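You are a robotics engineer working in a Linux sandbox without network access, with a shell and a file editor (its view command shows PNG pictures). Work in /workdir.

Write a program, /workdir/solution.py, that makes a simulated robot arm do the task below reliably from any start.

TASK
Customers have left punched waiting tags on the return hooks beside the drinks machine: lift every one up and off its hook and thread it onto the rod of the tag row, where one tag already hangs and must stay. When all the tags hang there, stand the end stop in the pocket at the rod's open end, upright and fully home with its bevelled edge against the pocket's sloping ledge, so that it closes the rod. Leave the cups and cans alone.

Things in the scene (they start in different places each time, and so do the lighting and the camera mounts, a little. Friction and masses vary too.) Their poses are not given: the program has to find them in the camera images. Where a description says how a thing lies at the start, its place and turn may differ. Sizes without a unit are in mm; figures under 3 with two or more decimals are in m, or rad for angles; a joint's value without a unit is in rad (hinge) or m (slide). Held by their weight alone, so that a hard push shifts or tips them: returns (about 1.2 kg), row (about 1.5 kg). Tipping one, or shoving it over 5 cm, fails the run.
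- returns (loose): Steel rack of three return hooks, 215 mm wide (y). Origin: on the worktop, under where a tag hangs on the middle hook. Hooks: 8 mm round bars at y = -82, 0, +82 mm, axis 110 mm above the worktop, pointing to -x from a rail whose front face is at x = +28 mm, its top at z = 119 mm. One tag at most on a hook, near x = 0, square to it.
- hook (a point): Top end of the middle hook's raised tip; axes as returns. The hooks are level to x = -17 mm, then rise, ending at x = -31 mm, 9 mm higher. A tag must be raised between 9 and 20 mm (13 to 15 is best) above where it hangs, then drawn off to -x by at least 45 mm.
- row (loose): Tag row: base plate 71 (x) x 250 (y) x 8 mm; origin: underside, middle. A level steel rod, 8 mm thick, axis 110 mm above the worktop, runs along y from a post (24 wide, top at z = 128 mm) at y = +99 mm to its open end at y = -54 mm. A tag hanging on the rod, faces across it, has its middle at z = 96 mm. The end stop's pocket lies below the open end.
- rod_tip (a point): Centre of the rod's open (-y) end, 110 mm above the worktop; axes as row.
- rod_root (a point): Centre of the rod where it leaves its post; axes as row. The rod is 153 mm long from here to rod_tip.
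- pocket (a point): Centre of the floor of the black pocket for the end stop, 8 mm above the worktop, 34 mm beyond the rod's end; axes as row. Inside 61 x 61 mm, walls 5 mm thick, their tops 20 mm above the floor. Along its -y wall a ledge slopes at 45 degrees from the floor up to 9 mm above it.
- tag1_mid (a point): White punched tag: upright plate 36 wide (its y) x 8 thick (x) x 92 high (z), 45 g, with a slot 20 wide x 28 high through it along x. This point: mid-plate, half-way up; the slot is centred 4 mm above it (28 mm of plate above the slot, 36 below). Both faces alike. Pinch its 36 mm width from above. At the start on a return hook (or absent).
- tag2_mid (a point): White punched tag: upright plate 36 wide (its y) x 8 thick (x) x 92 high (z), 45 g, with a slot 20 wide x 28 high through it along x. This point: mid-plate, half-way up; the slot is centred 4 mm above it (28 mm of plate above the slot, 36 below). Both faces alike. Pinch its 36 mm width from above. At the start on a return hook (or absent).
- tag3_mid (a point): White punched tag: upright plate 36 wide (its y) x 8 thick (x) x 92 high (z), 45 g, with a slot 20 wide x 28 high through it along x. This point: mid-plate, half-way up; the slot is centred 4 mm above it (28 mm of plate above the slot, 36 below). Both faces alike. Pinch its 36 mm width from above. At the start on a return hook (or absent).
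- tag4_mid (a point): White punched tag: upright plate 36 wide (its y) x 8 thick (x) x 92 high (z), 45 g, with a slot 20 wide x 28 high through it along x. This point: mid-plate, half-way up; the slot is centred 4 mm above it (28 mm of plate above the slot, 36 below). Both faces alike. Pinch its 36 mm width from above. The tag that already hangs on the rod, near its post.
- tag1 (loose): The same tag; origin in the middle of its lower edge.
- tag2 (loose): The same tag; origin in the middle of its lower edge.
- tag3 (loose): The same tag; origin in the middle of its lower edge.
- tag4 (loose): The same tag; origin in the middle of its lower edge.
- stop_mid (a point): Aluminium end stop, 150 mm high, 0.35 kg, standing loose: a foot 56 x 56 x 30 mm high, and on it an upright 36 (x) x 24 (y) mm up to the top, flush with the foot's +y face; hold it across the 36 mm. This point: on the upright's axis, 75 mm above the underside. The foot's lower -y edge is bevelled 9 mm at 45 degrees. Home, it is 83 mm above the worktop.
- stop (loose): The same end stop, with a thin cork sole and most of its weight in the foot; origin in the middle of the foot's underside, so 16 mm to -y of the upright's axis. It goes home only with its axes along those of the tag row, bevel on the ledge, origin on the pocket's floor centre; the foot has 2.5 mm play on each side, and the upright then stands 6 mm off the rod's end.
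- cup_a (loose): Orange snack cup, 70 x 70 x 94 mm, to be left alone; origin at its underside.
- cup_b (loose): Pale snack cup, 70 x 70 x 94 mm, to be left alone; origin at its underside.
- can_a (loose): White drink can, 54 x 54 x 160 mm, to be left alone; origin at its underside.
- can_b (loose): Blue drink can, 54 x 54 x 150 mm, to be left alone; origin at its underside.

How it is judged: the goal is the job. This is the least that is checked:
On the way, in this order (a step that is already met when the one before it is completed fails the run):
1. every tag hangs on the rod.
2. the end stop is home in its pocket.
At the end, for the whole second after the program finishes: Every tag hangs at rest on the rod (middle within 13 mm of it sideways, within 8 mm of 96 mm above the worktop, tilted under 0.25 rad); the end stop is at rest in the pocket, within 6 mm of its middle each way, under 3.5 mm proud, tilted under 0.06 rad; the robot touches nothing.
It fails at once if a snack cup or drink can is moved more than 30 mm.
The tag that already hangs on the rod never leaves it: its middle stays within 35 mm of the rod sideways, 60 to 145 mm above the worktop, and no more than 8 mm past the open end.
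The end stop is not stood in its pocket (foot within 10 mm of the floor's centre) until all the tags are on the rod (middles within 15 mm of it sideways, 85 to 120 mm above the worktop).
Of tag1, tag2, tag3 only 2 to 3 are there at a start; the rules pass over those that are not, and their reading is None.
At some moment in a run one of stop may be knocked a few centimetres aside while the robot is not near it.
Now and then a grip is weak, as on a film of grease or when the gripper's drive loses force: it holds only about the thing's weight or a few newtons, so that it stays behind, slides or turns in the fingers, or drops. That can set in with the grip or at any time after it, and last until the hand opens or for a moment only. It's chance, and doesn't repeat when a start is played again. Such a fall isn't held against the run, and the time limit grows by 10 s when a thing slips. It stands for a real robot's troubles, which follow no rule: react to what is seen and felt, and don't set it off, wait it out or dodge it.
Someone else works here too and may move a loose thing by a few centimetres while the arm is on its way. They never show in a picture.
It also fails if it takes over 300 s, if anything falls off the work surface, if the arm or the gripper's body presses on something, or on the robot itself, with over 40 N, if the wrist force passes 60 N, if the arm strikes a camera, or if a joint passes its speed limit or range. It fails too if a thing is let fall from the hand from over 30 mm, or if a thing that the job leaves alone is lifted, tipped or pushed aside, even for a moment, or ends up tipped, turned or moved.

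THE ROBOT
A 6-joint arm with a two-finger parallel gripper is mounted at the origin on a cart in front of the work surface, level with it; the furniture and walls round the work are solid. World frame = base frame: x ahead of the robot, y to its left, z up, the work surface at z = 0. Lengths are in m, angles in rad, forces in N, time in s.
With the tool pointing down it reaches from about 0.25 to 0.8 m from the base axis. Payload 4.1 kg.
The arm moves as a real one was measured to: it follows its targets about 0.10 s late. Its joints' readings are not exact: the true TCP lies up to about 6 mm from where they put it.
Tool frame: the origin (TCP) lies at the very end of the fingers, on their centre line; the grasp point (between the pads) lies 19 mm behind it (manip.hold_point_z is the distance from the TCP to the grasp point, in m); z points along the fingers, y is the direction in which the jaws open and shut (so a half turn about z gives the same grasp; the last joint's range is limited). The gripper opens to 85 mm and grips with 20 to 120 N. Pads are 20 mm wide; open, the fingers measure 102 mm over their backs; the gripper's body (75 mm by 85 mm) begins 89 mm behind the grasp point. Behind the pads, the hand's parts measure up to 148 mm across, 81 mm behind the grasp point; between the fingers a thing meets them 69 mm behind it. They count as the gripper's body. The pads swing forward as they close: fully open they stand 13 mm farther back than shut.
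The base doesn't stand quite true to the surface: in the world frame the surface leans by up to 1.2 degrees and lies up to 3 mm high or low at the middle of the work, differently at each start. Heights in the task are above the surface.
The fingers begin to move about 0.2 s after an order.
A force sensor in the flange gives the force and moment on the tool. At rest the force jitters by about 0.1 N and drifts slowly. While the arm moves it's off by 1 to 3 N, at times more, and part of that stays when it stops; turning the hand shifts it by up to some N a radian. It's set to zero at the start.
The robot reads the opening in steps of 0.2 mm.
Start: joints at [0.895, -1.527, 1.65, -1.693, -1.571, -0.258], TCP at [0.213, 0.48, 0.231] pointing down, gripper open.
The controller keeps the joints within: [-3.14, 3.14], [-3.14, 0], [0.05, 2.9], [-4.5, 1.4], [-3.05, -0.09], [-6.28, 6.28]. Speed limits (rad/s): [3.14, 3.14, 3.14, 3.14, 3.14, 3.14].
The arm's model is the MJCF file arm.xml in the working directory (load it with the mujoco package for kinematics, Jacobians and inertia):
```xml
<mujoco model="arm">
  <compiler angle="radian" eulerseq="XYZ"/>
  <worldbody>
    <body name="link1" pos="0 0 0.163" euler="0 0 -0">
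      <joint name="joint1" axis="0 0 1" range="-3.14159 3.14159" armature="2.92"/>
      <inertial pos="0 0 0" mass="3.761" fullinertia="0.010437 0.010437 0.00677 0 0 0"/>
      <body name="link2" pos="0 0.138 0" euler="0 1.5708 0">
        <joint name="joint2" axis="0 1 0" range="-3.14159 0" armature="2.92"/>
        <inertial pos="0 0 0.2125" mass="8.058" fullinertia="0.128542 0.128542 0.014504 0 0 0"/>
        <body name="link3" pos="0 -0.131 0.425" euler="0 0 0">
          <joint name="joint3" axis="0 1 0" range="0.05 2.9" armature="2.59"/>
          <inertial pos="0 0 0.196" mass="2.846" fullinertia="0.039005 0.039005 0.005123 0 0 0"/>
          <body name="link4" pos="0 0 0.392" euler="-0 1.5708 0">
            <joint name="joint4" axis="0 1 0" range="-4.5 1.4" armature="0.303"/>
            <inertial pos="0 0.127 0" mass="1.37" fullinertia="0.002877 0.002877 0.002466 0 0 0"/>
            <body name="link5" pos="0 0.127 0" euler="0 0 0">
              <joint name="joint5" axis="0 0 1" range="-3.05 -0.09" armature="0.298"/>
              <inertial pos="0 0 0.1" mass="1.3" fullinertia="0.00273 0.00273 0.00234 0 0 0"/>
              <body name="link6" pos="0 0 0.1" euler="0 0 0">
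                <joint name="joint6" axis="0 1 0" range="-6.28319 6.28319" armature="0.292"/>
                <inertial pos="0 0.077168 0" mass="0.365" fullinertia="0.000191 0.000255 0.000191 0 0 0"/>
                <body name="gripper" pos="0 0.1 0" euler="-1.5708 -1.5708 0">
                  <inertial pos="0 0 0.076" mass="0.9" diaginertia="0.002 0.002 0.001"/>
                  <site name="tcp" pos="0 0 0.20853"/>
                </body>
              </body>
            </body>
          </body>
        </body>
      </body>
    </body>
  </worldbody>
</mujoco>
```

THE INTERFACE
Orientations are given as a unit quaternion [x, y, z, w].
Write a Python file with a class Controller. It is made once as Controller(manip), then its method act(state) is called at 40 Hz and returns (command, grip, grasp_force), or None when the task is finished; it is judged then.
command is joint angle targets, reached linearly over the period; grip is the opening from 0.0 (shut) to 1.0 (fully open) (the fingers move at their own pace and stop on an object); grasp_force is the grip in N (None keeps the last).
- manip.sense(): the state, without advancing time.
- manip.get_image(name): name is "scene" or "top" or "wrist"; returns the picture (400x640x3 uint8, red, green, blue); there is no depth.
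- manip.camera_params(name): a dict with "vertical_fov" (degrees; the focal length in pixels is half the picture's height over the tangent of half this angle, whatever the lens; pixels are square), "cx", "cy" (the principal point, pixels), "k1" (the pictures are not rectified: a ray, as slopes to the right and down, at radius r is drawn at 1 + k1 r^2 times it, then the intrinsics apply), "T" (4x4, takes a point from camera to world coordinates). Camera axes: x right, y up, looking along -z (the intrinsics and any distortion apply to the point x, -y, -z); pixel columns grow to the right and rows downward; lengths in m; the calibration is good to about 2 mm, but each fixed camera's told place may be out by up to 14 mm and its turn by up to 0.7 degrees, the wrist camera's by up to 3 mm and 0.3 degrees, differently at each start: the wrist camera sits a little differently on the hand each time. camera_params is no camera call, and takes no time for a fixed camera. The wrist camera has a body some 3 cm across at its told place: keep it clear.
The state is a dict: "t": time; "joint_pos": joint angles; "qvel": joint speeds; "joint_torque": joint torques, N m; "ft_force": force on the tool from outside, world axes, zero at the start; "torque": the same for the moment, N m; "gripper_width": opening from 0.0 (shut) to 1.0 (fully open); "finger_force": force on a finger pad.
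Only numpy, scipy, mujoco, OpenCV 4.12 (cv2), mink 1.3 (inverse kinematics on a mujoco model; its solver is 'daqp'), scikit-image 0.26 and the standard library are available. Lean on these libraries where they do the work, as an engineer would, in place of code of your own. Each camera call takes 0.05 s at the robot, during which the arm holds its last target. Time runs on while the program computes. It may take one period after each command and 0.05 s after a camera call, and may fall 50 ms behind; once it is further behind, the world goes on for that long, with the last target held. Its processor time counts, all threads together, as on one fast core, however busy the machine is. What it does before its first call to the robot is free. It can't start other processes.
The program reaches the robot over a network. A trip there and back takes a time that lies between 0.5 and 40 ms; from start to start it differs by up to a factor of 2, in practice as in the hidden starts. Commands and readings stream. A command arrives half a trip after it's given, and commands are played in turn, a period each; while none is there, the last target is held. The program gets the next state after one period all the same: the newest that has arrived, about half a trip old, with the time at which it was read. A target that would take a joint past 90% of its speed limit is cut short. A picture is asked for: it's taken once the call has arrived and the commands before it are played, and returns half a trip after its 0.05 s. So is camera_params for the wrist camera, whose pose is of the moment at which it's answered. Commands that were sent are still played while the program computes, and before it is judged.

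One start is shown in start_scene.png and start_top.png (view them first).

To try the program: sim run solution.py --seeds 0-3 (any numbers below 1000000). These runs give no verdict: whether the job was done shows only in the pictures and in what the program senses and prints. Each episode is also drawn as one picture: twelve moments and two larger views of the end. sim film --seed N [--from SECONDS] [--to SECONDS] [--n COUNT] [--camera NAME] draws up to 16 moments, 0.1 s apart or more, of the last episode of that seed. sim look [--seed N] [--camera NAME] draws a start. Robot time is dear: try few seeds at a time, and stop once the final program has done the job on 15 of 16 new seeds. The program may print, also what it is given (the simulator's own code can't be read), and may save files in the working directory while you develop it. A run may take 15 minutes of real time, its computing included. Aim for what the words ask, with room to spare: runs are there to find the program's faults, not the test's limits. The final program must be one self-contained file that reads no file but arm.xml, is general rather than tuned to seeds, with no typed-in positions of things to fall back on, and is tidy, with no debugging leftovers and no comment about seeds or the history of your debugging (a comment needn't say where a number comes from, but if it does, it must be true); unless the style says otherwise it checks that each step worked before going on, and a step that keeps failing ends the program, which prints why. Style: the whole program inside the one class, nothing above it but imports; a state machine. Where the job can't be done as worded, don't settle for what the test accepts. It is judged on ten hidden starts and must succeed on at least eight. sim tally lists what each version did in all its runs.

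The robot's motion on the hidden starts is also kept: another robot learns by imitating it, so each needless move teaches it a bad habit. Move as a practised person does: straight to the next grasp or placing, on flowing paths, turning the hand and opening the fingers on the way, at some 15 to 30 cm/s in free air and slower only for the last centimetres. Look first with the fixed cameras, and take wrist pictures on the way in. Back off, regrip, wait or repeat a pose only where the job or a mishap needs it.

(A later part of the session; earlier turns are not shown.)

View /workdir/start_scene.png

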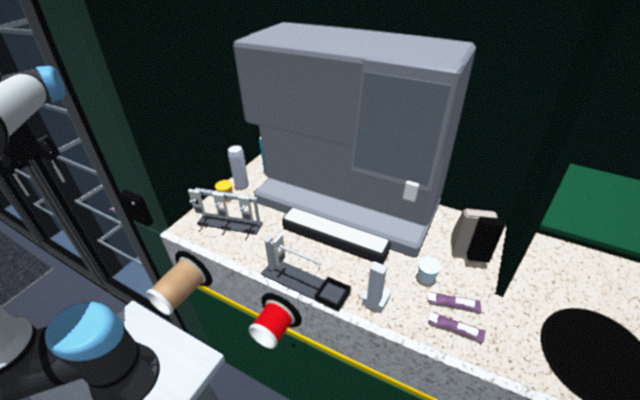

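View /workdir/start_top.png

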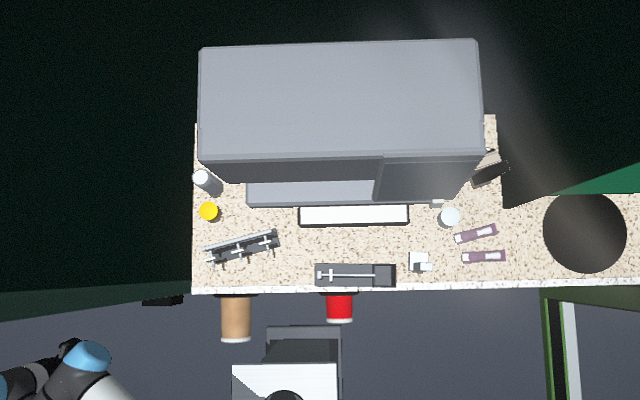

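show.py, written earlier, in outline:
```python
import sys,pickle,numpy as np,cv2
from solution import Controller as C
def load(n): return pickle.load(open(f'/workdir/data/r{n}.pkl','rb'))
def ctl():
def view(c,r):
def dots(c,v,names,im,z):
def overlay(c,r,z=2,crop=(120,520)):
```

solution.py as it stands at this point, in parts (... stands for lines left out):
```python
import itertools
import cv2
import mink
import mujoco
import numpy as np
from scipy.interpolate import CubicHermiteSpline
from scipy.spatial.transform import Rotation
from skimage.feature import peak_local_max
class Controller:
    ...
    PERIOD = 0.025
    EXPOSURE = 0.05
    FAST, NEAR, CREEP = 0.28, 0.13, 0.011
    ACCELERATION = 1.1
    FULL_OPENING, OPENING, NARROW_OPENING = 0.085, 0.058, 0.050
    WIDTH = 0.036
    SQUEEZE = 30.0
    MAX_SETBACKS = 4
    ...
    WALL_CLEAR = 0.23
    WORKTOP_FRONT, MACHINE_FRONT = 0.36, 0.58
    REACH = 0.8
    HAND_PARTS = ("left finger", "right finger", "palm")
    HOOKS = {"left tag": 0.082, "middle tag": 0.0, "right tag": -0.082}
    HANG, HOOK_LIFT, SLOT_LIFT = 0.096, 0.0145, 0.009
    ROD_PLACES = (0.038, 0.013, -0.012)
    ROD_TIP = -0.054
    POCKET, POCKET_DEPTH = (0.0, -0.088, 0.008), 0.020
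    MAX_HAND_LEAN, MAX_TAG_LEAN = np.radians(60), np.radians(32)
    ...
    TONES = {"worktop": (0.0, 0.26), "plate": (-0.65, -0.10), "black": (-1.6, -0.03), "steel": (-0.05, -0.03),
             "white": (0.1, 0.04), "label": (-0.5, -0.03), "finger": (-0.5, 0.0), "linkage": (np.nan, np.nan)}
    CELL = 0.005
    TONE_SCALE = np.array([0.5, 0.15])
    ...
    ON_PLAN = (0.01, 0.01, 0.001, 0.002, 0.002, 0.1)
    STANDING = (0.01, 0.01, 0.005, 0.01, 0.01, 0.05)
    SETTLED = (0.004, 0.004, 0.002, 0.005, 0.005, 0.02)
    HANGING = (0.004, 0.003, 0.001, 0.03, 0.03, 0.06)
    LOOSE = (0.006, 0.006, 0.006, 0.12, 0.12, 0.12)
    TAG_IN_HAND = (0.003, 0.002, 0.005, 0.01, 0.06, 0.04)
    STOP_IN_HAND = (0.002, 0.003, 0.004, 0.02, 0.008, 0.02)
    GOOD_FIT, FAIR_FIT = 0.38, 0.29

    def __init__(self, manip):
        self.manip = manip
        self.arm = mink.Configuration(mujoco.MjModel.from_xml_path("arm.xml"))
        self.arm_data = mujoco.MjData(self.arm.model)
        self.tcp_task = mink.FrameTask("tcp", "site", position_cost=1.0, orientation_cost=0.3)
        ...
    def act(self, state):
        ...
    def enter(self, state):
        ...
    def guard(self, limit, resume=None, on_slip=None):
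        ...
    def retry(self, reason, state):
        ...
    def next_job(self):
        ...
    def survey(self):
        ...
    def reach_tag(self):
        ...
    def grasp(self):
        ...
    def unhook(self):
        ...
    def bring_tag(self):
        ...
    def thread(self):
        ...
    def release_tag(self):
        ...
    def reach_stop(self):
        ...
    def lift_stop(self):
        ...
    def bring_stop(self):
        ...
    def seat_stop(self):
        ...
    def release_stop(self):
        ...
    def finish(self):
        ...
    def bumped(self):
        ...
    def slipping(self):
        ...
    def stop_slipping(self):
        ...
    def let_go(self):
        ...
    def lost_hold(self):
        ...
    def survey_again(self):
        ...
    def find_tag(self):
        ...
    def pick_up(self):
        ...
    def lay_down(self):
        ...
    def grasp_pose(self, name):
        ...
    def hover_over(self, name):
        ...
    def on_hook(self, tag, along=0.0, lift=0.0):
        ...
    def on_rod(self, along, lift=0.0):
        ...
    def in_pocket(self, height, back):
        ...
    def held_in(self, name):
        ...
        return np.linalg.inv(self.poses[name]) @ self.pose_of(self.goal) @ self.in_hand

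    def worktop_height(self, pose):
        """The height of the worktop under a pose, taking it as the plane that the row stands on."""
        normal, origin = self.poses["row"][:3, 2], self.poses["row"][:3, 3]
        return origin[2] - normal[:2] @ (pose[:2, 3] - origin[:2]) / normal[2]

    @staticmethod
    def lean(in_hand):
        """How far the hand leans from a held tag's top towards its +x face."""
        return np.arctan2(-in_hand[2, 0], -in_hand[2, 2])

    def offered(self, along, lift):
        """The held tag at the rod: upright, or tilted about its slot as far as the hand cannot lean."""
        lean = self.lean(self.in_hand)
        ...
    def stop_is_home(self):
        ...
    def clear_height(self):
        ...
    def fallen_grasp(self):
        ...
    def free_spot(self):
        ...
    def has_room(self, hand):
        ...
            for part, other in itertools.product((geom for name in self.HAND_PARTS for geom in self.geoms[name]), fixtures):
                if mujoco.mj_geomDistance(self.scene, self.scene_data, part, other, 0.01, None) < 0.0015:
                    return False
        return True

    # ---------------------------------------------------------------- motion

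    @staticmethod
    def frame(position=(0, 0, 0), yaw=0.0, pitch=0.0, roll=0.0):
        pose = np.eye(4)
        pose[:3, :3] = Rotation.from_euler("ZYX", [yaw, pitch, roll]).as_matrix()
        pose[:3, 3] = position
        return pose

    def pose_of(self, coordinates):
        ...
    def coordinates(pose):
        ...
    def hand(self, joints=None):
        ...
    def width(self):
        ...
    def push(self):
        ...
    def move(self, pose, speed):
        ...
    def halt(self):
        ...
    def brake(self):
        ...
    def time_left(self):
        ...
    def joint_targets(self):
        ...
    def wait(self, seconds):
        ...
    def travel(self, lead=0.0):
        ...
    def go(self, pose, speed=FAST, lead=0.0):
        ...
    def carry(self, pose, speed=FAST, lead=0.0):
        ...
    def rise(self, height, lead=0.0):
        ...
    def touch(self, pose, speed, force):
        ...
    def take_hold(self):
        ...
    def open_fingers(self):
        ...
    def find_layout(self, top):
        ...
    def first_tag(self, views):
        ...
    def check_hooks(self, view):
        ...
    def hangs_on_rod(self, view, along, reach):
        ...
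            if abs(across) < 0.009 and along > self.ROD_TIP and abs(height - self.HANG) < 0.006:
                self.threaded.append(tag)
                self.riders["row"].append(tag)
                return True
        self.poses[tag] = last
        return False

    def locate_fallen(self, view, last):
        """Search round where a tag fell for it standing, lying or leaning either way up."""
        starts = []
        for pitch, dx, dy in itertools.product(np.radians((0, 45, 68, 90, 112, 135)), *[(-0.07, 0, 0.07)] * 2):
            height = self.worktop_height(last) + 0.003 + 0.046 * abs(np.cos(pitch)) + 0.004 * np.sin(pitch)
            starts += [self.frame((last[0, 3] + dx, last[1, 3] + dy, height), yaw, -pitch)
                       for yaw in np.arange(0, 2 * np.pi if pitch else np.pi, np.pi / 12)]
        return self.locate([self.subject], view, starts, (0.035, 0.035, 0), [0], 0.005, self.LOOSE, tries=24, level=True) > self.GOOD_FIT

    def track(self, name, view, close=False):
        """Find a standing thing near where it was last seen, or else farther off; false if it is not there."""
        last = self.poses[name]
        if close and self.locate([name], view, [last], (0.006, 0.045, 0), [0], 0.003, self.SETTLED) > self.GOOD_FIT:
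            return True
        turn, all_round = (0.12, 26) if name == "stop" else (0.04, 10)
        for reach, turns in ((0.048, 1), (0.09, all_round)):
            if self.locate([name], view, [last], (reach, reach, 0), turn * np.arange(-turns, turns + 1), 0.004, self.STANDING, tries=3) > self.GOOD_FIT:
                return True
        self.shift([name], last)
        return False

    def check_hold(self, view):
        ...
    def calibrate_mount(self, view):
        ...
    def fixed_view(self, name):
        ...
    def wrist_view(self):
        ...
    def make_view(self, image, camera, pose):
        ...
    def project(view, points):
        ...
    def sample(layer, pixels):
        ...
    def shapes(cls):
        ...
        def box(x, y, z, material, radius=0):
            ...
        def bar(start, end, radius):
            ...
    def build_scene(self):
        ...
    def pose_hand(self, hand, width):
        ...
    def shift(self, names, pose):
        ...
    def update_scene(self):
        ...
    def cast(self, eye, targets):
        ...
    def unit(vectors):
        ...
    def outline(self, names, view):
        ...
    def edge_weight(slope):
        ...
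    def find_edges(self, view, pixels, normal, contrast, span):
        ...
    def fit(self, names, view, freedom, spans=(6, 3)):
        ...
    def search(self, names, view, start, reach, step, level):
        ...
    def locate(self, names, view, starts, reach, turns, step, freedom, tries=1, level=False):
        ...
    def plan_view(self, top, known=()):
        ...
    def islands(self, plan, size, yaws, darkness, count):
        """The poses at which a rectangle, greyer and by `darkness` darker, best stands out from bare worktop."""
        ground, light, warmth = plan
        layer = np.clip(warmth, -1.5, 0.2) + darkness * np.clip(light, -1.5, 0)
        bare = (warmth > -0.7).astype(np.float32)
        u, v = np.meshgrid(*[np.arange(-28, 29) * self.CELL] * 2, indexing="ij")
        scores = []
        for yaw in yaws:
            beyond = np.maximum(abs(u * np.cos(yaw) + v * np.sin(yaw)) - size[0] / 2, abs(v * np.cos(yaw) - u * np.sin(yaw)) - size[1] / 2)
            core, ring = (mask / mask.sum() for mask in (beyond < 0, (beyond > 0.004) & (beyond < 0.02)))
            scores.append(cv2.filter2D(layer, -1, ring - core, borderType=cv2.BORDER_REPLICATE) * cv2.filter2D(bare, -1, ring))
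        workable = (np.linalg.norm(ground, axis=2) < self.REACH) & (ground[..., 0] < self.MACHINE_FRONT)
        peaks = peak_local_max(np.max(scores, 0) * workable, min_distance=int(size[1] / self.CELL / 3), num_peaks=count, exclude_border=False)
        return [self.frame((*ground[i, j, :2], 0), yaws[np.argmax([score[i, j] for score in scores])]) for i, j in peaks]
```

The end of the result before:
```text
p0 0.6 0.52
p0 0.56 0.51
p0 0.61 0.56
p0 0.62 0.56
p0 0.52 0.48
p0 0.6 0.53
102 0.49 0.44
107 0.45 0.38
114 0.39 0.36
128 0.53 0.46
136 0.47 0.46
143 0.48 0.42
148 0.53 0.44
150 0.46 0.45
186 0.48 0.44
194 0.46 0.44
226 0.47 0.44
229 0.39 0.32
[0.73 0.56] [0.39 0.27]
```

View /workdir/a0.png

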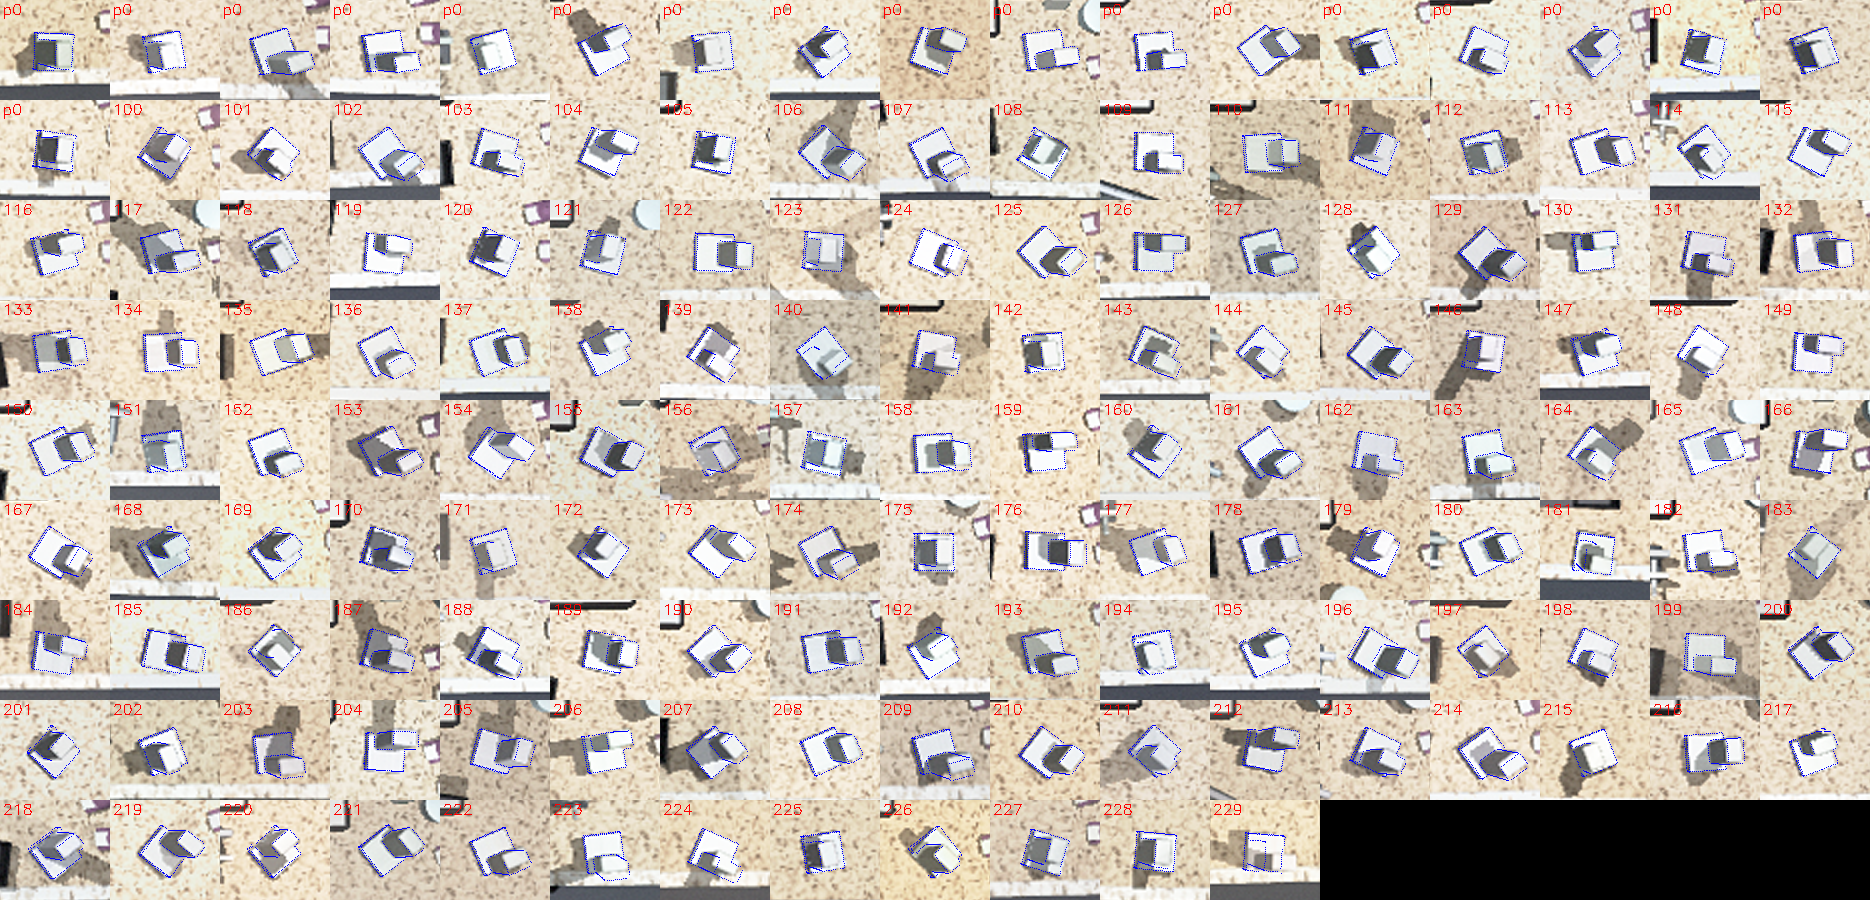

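```bash
cd /workdir && cat > t12.py <<'E'
from show import *
import glob,time,solution
c=ctl(); c.held=None; c.setbacks={}; cam=pickle.load(open('data/p0_0_921.pkl','rb'))['top'][1]; out=[]; S=[]
isl=c.islands; plm=solution.peak_local_max
def PLM(a,**k):
    r=plm(a,**k); c.V=[a[i,j] for i,j in r]; return r
solution.peak_local_max=PLM
def I(plan,size,*a):
    r=isl(plan,size,*a); c.F=r; return r
c.islands=I
P0=[pickle.load(open(f,'rb'))['top'] for f in sorted(glob.glob('data/p0*'))]
items=[('p0',*p) for p in P0]+[(f[5:8],cv2.imread(f)[:,:,::-1].copy(),cam) for f in sorted(glob.glob('tops/*'))]
for n,(name,im,cm) in enumerate(items):
    c.poses={}; c.riders={}; v=c.make_view(im,cm,cm['T']); ok=c.find_layout(v); P=c.poses['stop'].copy()
    for f,val in zip(c.F,c.V):
        s=c.locate(['stop'],v,[f],(.024,.024,0),np.arange(0,2*np.pi,np.pi/8),.004,c.ON_PLAN,tries=3)
        S.append((n,s,val,val/max(c.V),np.linalg.norm(c.poses['stop'][:2,3]-P[:2,3])<.03,*c.poses['stop'][:2,3],*f[:2,3]))
S=np.array(S); np.save('t12.npy',S); T=S[S[:,4]>0]; F=S[S[:,4]==0]
print('true lowest island',T[np.argsort(T[:,3])[:8]]); print('false highest fit',F[np.argsort(-F[:,1])[:25]])
print(T[:,5:7].min(0),T[:,5:7].max(0))
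E
python3 t12.py
```

```text
true lowest island [[142.     0.54   0.71   0.58   1.     0.37  -0.43   0.37  -0.43]
 [ 37.     0.56   0.51   0.67   1.     0.39  -0.35   0.39  -0.35]
 [ 65.     0.57   0.74   0.7    1.     0.38  -0.39   0.39  -0.39]
 [ 25.     0.45   0.67   0.76   1.     0.39  -0.38   0.39  -0.38]
 [110.     0.58   1.03   0.77   1.     0.38  -0.39   0.38  -0.39]
 [ 83.     0.53   0.94   0.81   1.     0.49  -0.45   0.5   -0.45]
 [102.     0.62   0.78   0.84   1.     0.36  -0.42   0.36  -0.42]
 [114.     0.56   0.6    0.85   1.     0.38  -0.49   0.38  -0.49]]
false highest fit [[ 11.     0.56   0.39   0.37   0.     0.35  -0.23   0.35  -0.24]
 [ 12.     0.56   0.35   0.34   0.     0.34  -0.24   0.35  -0.24]
 [  5.     0.55   0.31   0.26   0.     0.33  -0.09   0.35  -0.09]
 [ 15.     0.53   0.32   0.37   0.     0.34  -0.11   0.34  -0.1 ]
 [  9.     0.52   0.33   0.32   0.     0.34  -0.1    0.36  -0.09]
 [  2.     0.52   0.45   0.4    0.     0.32  -0.1    0.34  -0.1 ]
 [  7.     0.51   0.4    0.48   0.     0.33  -0.11   0.34  -0.11]
 [ 90.     0.49   0.52   0.36   0.     0.32  -0.2    0.34  -0.2 ]
 [ 17.     0.49   0.33   0.29   0.     0.35  -0.1    0.37  -0.09]
 [135.     0.49   0.4    0.31   0.     0.33  -0.08   0.34  -0.07]
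 [  7.     0.48   0.46   0.54   0.     0.33  -0.25   0.34  -0.25]
 [ 13.     0.48   0.55   0.75   0.     0.33  -0.1    0.34  -0.09]
 [  8.     0.47   0.49   0.4    0.     0.35  -0.1    0.34  -0.09]
 [ 84.     0.47   0.47   0.37   0.     0.32  -0.21   0.34  -0.21]
 [ 48.     0.47   0.56   0.57   0.     0.33  -0.21   0.34  -0.21]
 [ 55.     0.46   0.35   0.48   0.     0.32  -0.23   0.34  -0.23]
 [ 55.     0.46   0.4    0.55   0.     0.32  -0.1    0.34  -0.09]
 [ 13.     0.46   0.56   0.77   0.     0.33  -0.23   0.34  -0.23]
 [ 50.     0.46   0.45   0.36   0.     0.32  -0.2    0.34  -0.2 ]
 [ 15.     0.46   0.3    0.35   0.     0.34  -0.24   0.35  -0.24]
 [  6.     0.46   0.51   0.73   0.     0.34  -0.23   0.34  -0.24]
 [ 54.     0.46   0.43   0.54   0.     0.32  -0.08   0.34  -0.07]
 [ 46.     0.46   0.44   0.34   0.     0.32  -0.09   0.34  -0.08]
 [ 17.     0.46   0.32   0.29   0.     0.35  -0.23   0.37  -0.23]
 [ 54.     0.45   0.37   0.47   0.     0.32  -0.21   0.34  -0.22]]
[ 0.36 -0.49] [ 0.55 -0.28]
```

```bash
cd /workdir && python3 - <<'E'
import numpy as np
np.set_printoptions(precision=2,suppress=True,linewidth=170)
S=np.load('t12.npy'); T=S[S[:,4]>0]; F=S[S[:,4]==0]
F=F[(F[:,3]>.45)&(F[:,7]>.352)]
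print(F[np.argsort(-F[:,1])[:14]]); print(np.sort(T[:,7])[:10])
m=[(T[T[:,0]==f[0],1].max()-f[1],f[0]) for f in F]; print(sorted(m)[:6])
E
```

```text
[[ 68.     0.45   0.33   0.54   0.     0.48   0.31   0.49   0.3 ]
 [112.     0.44   0.42   0.62   0.     0.44   0.32   0.45   0.3 ]
 [136.     0.41   0.59   0.46   0.     0.51   0.31   0.53   0.3 ]
 [ 68.     0.38   0.36   0.59   0.     0.6    0.3    0.57   0.3 ]
 [ 81.     0.38   0.67   0.51   0.     0.43   0.31   0.42   0.3 ]
 [ 42.     0.38   0.45   0.47   0.     0.45   0.3    0.43   0.3 ]
 [ 81.     0.37   0.64   0.48   0.     0.52   0.32   0.51   0.3 ]
 [  7.     0.37   0.4    0.47   0.     0.43   0.3    0.46   0.3 ]
 [ 95.     0.37   1.04   1.     0.     0.57  -0.52   0.57  -0.53]
 [ 68.     0.37   0.33   0.55   0.     0.55   0.3    0.53   0.3 ]
 [114.     0.36   0.48   0.69   0.     0.35   0.3    0.35   0.3 ]
 [ 25.     0.36   0.64   0.73   0.     0.55   0.25   0.56   0.24]
 [141.     0.36   0.46   0.66   0.     0.58   0.3    0.58   0.3 ]
 [ 84.     0.36   1.29   1.     0.     0.57  -0.55   0.57  -0.55]]
[0.36 0.36 0.37 0.37 0.38 0.38 0.38 0.38 0.38 0.38]
[(np.float64(0.01887338264519245), np.float64(68.0)), (np.float64(0.02865203885081674), np.float64(112.0)), (np.float64(0.06879438161671564), np.float64(147.0)), (np.float64(0.07157843321315432), np.float64(32.0)), (np.float64(0.08130189989065817), np.float64(68.0)), (np.float64(0.08637890207792809), np.float64(25.0))]
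```

```bash
cd /workdir && python3 - <<'E'
s=open('solution.py').read()
s=s.replace('''        workable = (np.linalg.norm(ground, axis=2) < self.REACH) & (ground[..., 0] < self.MACHINE_FRONT)
        peaks = peak_local_max(np.max(scores, 0) * workable, min_distance=int(size[1] / self.CELL / 3), num_peaks=count, exclude_border=False)
''','''        peaks = peak_local_max(np.max(scores, 0) * self.workable(ground), min_distance=int(size[1] / self.CELL / 3),
                               threshold_rel=1 / count, num_peaks=count, exclude_border=False)
''')
s=s.replace('''    @staticmethod
    def lean(in_hand):''','''    def workable(self, points):
        """Whether points lie over the part of the worktop that the arm can work on."""
        x, y = points[..., 0], points[..., 1]
        return (x > self.WORKTOP_FRONT - 0.007) & (x < self.MACHINE_FRONT) & (y < self.WALL_CLEAR + 0.03) & (np.hypot(x, y) < self.REACH)

    @staticmethod
    def lean(in_hand):''')
open('solution.py','w').write(s)
E
cat > t13.py <<'E'
from show import *
ims=[]
for n in (2513,2512,2516):
    D=load(n)
    for i,r in enumerate(D['views']):
        if r['state'] in('find_tag',):
            o=r['im'][:,:,::-1].copy(); cv2.putText(o,f"{n} v{i} {r['t']:.1f}",(5,20),0,.7,(0,0,255),2); ims.append(o)
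            print(n,i,r['subject'],(r['pose']@np.linalg.inv(r['mount']))[:3,3],r['before'][r['subject']][:3,3])
sheet(ims[:12],3,'a0.png')
E
python3 t13.py
```

View /workdir/a0.png

```text
2513 5 middle tag [0.47 0.04 0.19] [0.43 0.04 0.22]
2513 8 middle tag [0.4  0.11 0.19] [0.36 0.11 0.05]
2513 11 middle tag [0.4  0.08 0.19] [0.33 0.08 0.05]
2513 14 middle tag [0.4  0.06 0.19] [0.33 0.06 0.06]
2513 17 middle tag [0.4  0.07 0.19] [0.33 0.07 0.06]
2512 6 middle tag [0.49 0.04 0.19] [0.52 0.04 0.21]
2512 10 right tag [ 0.49 -0.07  0.19] [ 0.49 -0.07  0.21]
2512 11 right tag [0.49 0.01 0.19] [0.56 0.01 0.05]
2512 12 right tag [0.49 0.1  0.19] [0.58 0.1  0.05]
2512 13 right tag [0.49 0.09 0.19] [0.6  0.09 0.  ]
2512 14 right tag [0.49 0.09 0.19] [0.6  0.09 0.  ]
2516 7 middle tag [ 0.48 -0.16  0.19] [ 0.44 -0.16  0.21]
2516 10 middle tag [ 0.4  -0.22  0.19] [ 0.36 -0.22  0.05]
2516 13 middle tag [ 0.4  -0.27  0.19] [ 0.34 -0.27  0.05]
2516 16 middle tag [ 0.4  -0.32  0.19] [ 0.34 -0.32  0.05]
2516 19 middle tag [ 0.4  -0.34  0.19] [ 0.34 -0.34  0.05]
```

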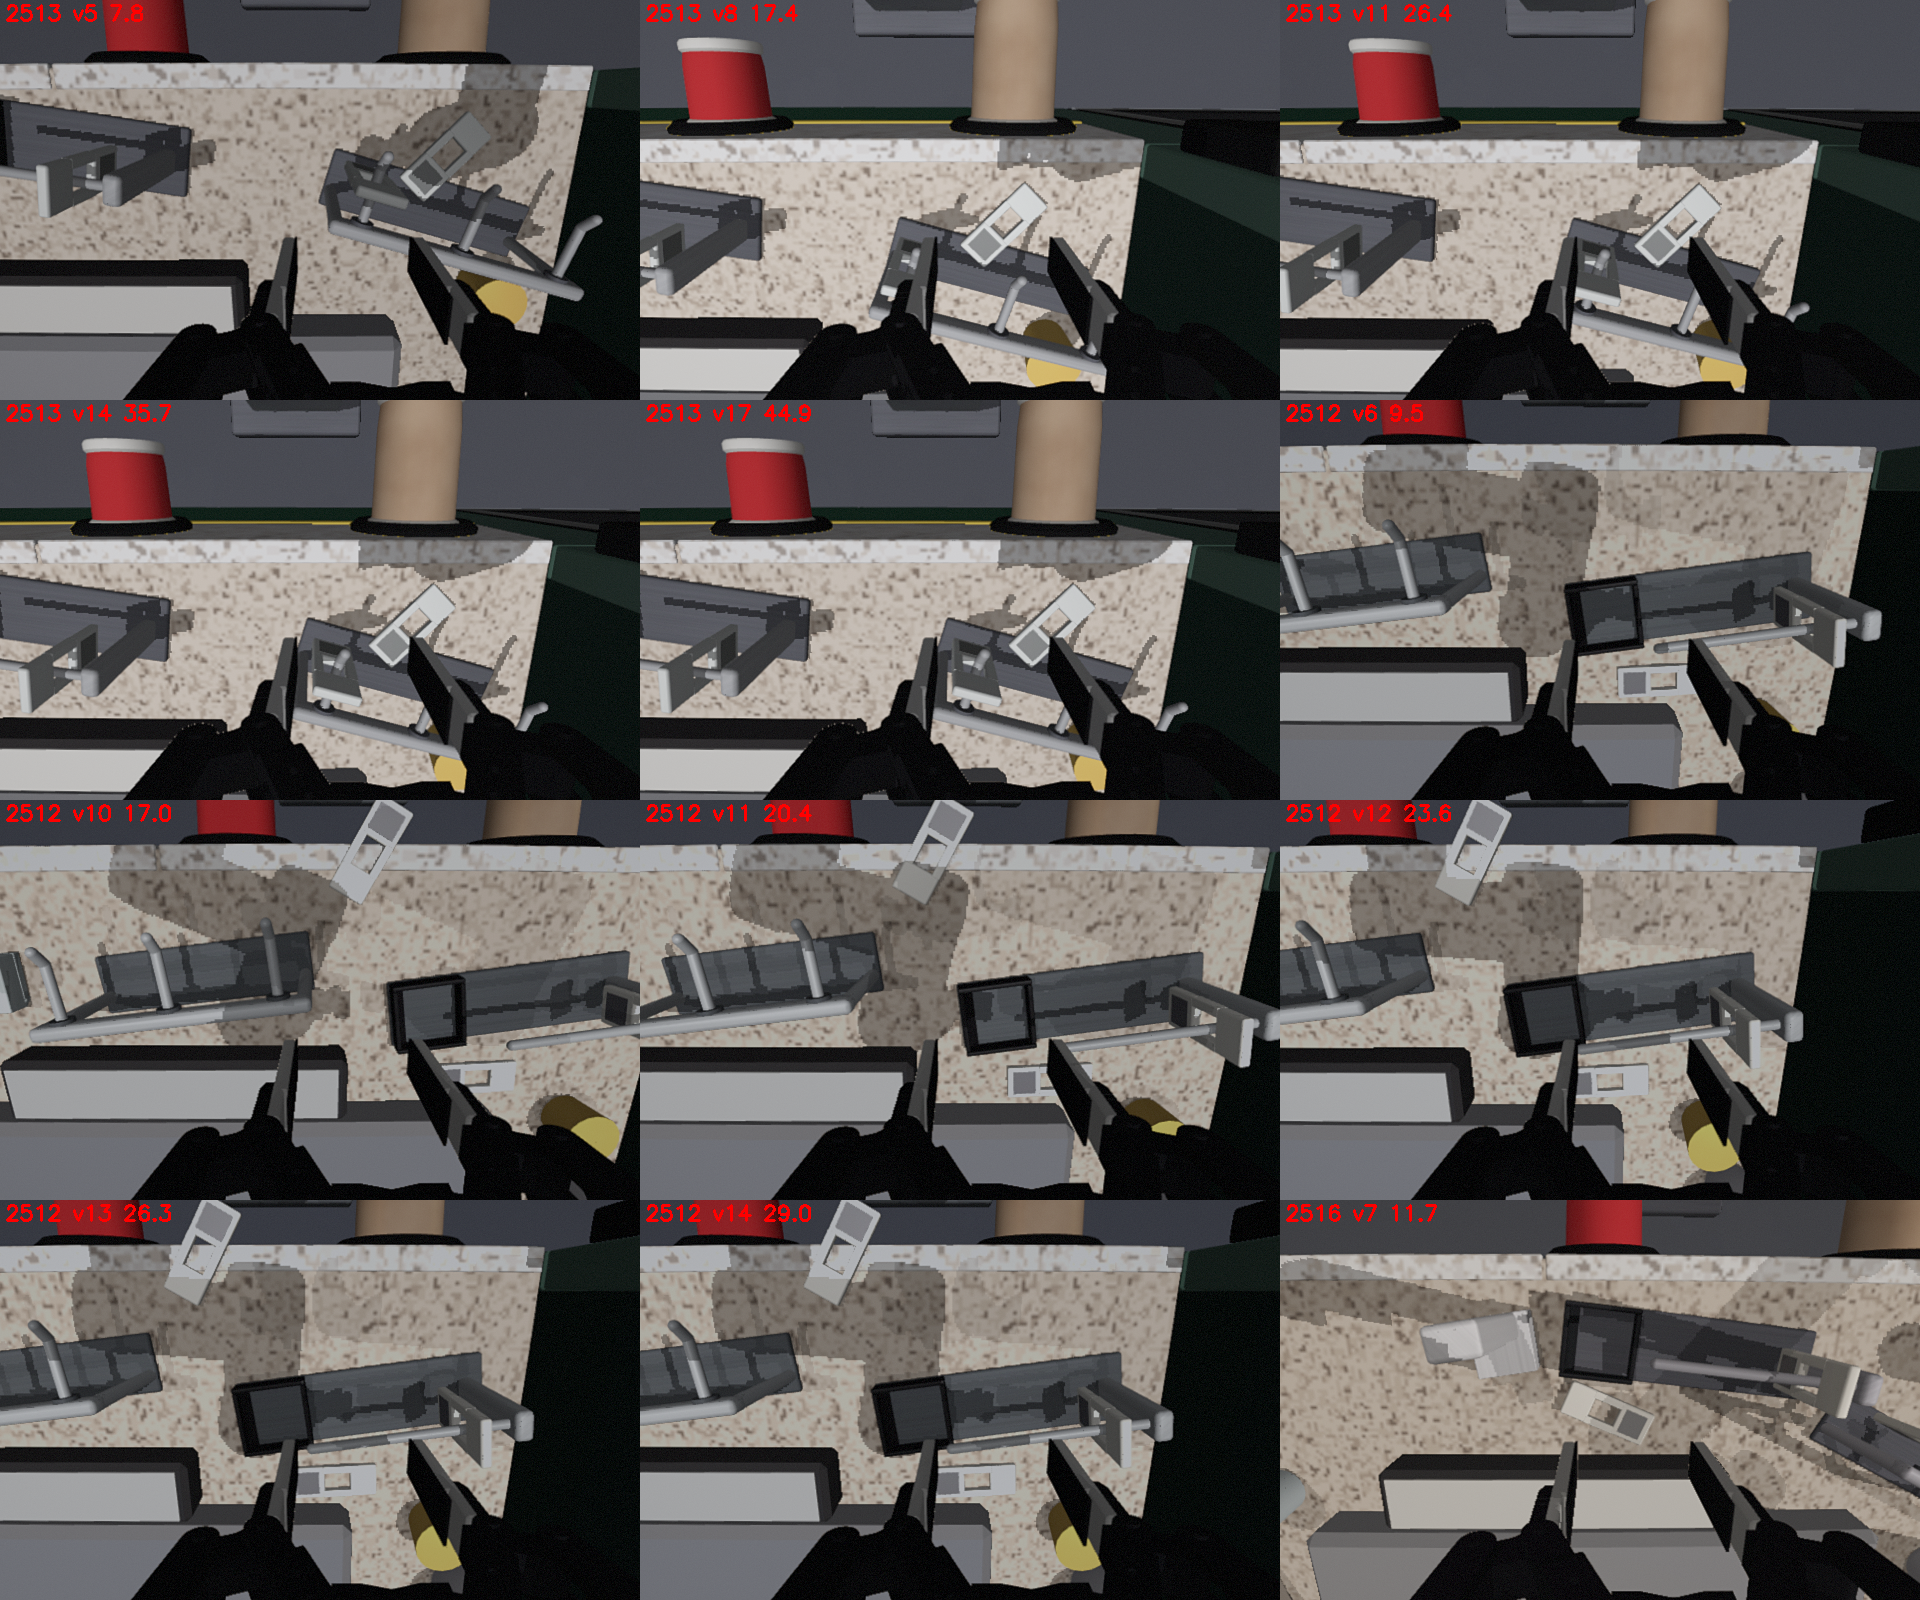

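```bash
cd /workdir && python3 - <<'E'
s=open('solution.py').read()
a=s.index('    def locate_fallen'); b=s.index('    def track(')
s=s[:a]+'''    def locate_fallen(self, view, last):
        """Search the worktop round where a tag fell for it lying flat, or else leaning either way up or standing."""
        tag, tile = self.subject, 0.07
        places = list(itertools.product(np.arange(self.WORKTOP_FRONT + 0.01, self.MACHINE_FRONT + 0.02, tile),
                                        last[1, 3] + tile * np.arange(-2, 3)))
        for pitches in np.radians([90]), np.radians([68, 112]), np.radians([0, 45, 135]):
            starts = [self.frame((*place, self.worktop_height(last) + 0.007 + 0.042 * abs(np.cos(pitch))), yaw, -pitch)
                      for pitch, place, yaw in itertools.product(pitches, places, np.arange(24) * np.pi / 12)]
            score = self.locate([tag], view, starts, (tile / 2, tile / 2, 0), [0], 0.005, self.LOOSE, tries=16, level=True)
            if score > self.SURE_FIT:
                return True
        return False

'''+s[b:]
s=s.replace("    GOOD_FIT, FAIR_FIT = 0.38, 0.29","    SURE_FIT, GOOD_FIT, FAIR_FIT = 0.45, 0.38, 0.29")
open('solution.py','w').write(s)
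E
cat > t14.py <<'E'
from show import *
import time,itertools
c=ctl(); ims=[]
base=c.locate
for n in map(int,sys.argv[1:]):
    D=load(n)
    for i,r in enumerate(D['views']):
        if r['state']!='find_tag': continue
        v=view(c,r); c.poses=dict(r['before']); c.subject=tag=r['subject']; c.riders={k:list(x) for k,x in r['riders'].items()}
        last=c.poses[tag]
        for f in r['fits']:
            if f[0][0] in('row','returns','stop') and f[2]>.38: c.shift([f[0][0]],f[1][f[0][0]])
        if n<2520: last=last.copy(); last[1,3]=v['hand'][1,3]
        log=[]; im=r['im'][:,:,::-1].copy()
        def L(*a,**k):
            s=base(*a,**k); P=c.poses[tag]; log.append(f"{s:.2f} n{len(c.outline([tag],v)[0])} {P[:3,3].round(3).tolist()} tilt {np.degrees(np.arccos(P[2,2])):.0f}")
            for q in c.project(v,c.outline([tag],v)[0]): cv2.circle(im,(int(q[0]+.5),int(q[1]+.5)),1,[(0,255,0),(0,0,255),(255,0,0)][len(log)-1],-1)
            return s*0
        c.locate=L; t=time.time(); c.locate_fallen(v,last); print(n,i,' | '.join(log),'%.1f s'%(time.time()-t))
        cv2.putText(im,f"{n} v{i}",(5,20),0,.7,(0,0,255),2); ims.append(im)
sheet(ims[:18],3,'a0.png')
E
python3 t14.py 2513 2512 2516
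```

View /workdir/a0.png

```text
2513 5 0.60 n220 [0.449, 0.146, 0.012] tilt 101 | 0.60 n220 [0.448, 0.143, 0.019] tilt 103 | 0.72 n75 [0.361, -0.117, 0.054] tilt 6 5.2 s
2513 8 0.60 n180 [0.448, 0.145, 0.015] tilt 97 | 0.55 n201 [0.447, 0.145, 0.019] tilt 109 | 0.64 n78 [0.341, 0.215, 0.054] tilt 2 5.2 s
2513 11 0.63 n181 [0.447, 0.144, 0.017] tilt 98 | 0.41 n58 [0.48, 0.043, 0.026] tilt 106 | 0.67 n72 [0.34, 0.199, 0.054] tilt 2 4.7 s
2513 14 0.61 n173 [0.448, 0.144, 0.016] tilt 95 | 0.59 n202 [0.446, 0.142, 0.023] tilt 107 | 0.80 n77 [0.332, 0.028, 0.055] tilt 5 4.8 s
2513 17 0.62 n174 [0.448, 0.144, 0.017] tilt 96 | 0.59 n201 [0.446, 0.142, 0.022] tilt 107 | 0.66 n72 [0.34, 0.195, 0.055] tilt 4 5.0 s
2512 6 0.68 n180 [0.6, 0.089, 0.004] tilt 93 | 0.59 n190 [0.593, 0.087, 0.016] tilt 99 | 0.19 n89 [0.559, 0.004, 0.048] tilt 8 5.1 s
2512 10 0.71 n113 [0.599, 0.085, 0.005] tilt 91 | 0.53 n78 [0.592, 0.071, 0.02] tilt 63 | 0.35 n48 [0.561, 0.002, 0.047] tilt 0 5.1 s
2512 11 0.62 n139 [0.6, 0.089, 0.002] tilt 92 | 0.59 n119 [0.593, 0.088, 0.017] tilt 81 | 0.43 n13 [0.565, 0.094, 0.032] tilt 43 5.8 s
2512 12 0.67 n146 [0.601, 0.089, 0.004] tilt 90 | 0.64 n153 [0.594, 0.088, 0.016] tilt 103 | 0.00 n2 [0.615, 0.241, 0.045] tilt 0 6.0 s
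2512 13 0.67 n162 [0.601, 0.089, 0.003] tilt 90 | 0.67 n168 [0.594, 0.088, 0.016] tilt 102 | 0.00 n2 [0.615, 0.233, 0.045] tilt 0 6.3 s
2512 14 0.67 n162 [0.6, 0.089, 0.004] tilt 90 | 0.66 n167 [0.594, 0.088, 0.016] tilt 102 | 0.00 n2 [0.615, 0.234, 0.045] tilt 0 5.7 s
2516 7 0.50 n183 [0.519, -0.172, 0.001] tilt 97 | 0.44 n204 [0.513, -0.173, 0.018] tilt 77 | 0.00 n0 [0.615, -0.214, 0.052] tilt 0 5.3 s
2516 10 0.52 n156 [0.514, -0.172, 0.01] tilt 90 | 0.46 n178 [0.507, -0.175, 0.025] tilt 81 | 0.83 n84 [0.337, -0.396, 0.05] tilt 5 5.2 s
2516 13 0.33 n153 [0.352, -0.374, 0.011] tilt 91 | 0.29 n199 [0.353, -0.119, 0.028] tilt 67 | 0.83 n73 [0.337, -0.394, 0.053] tilt 6 5.0 s
2516 16 0.48 n92 [0.353, -0.287, 0.012] tilt 89 | 0.46 n113 [0.352, -0.285, 0.029] tilt 66 | 0.83 n74 [0.337, -0.449, 0.055] tilt 5 4.7 s
2516 19 0.54 n84 [0.516, -0.173, 0.011] tilt 88 | 0.34 n86 [0.362, -0.263, 0.028] tilt 68 | 0.84 n73 [0.337, -0.454, 0.055] tilt 6 4.6 s
```

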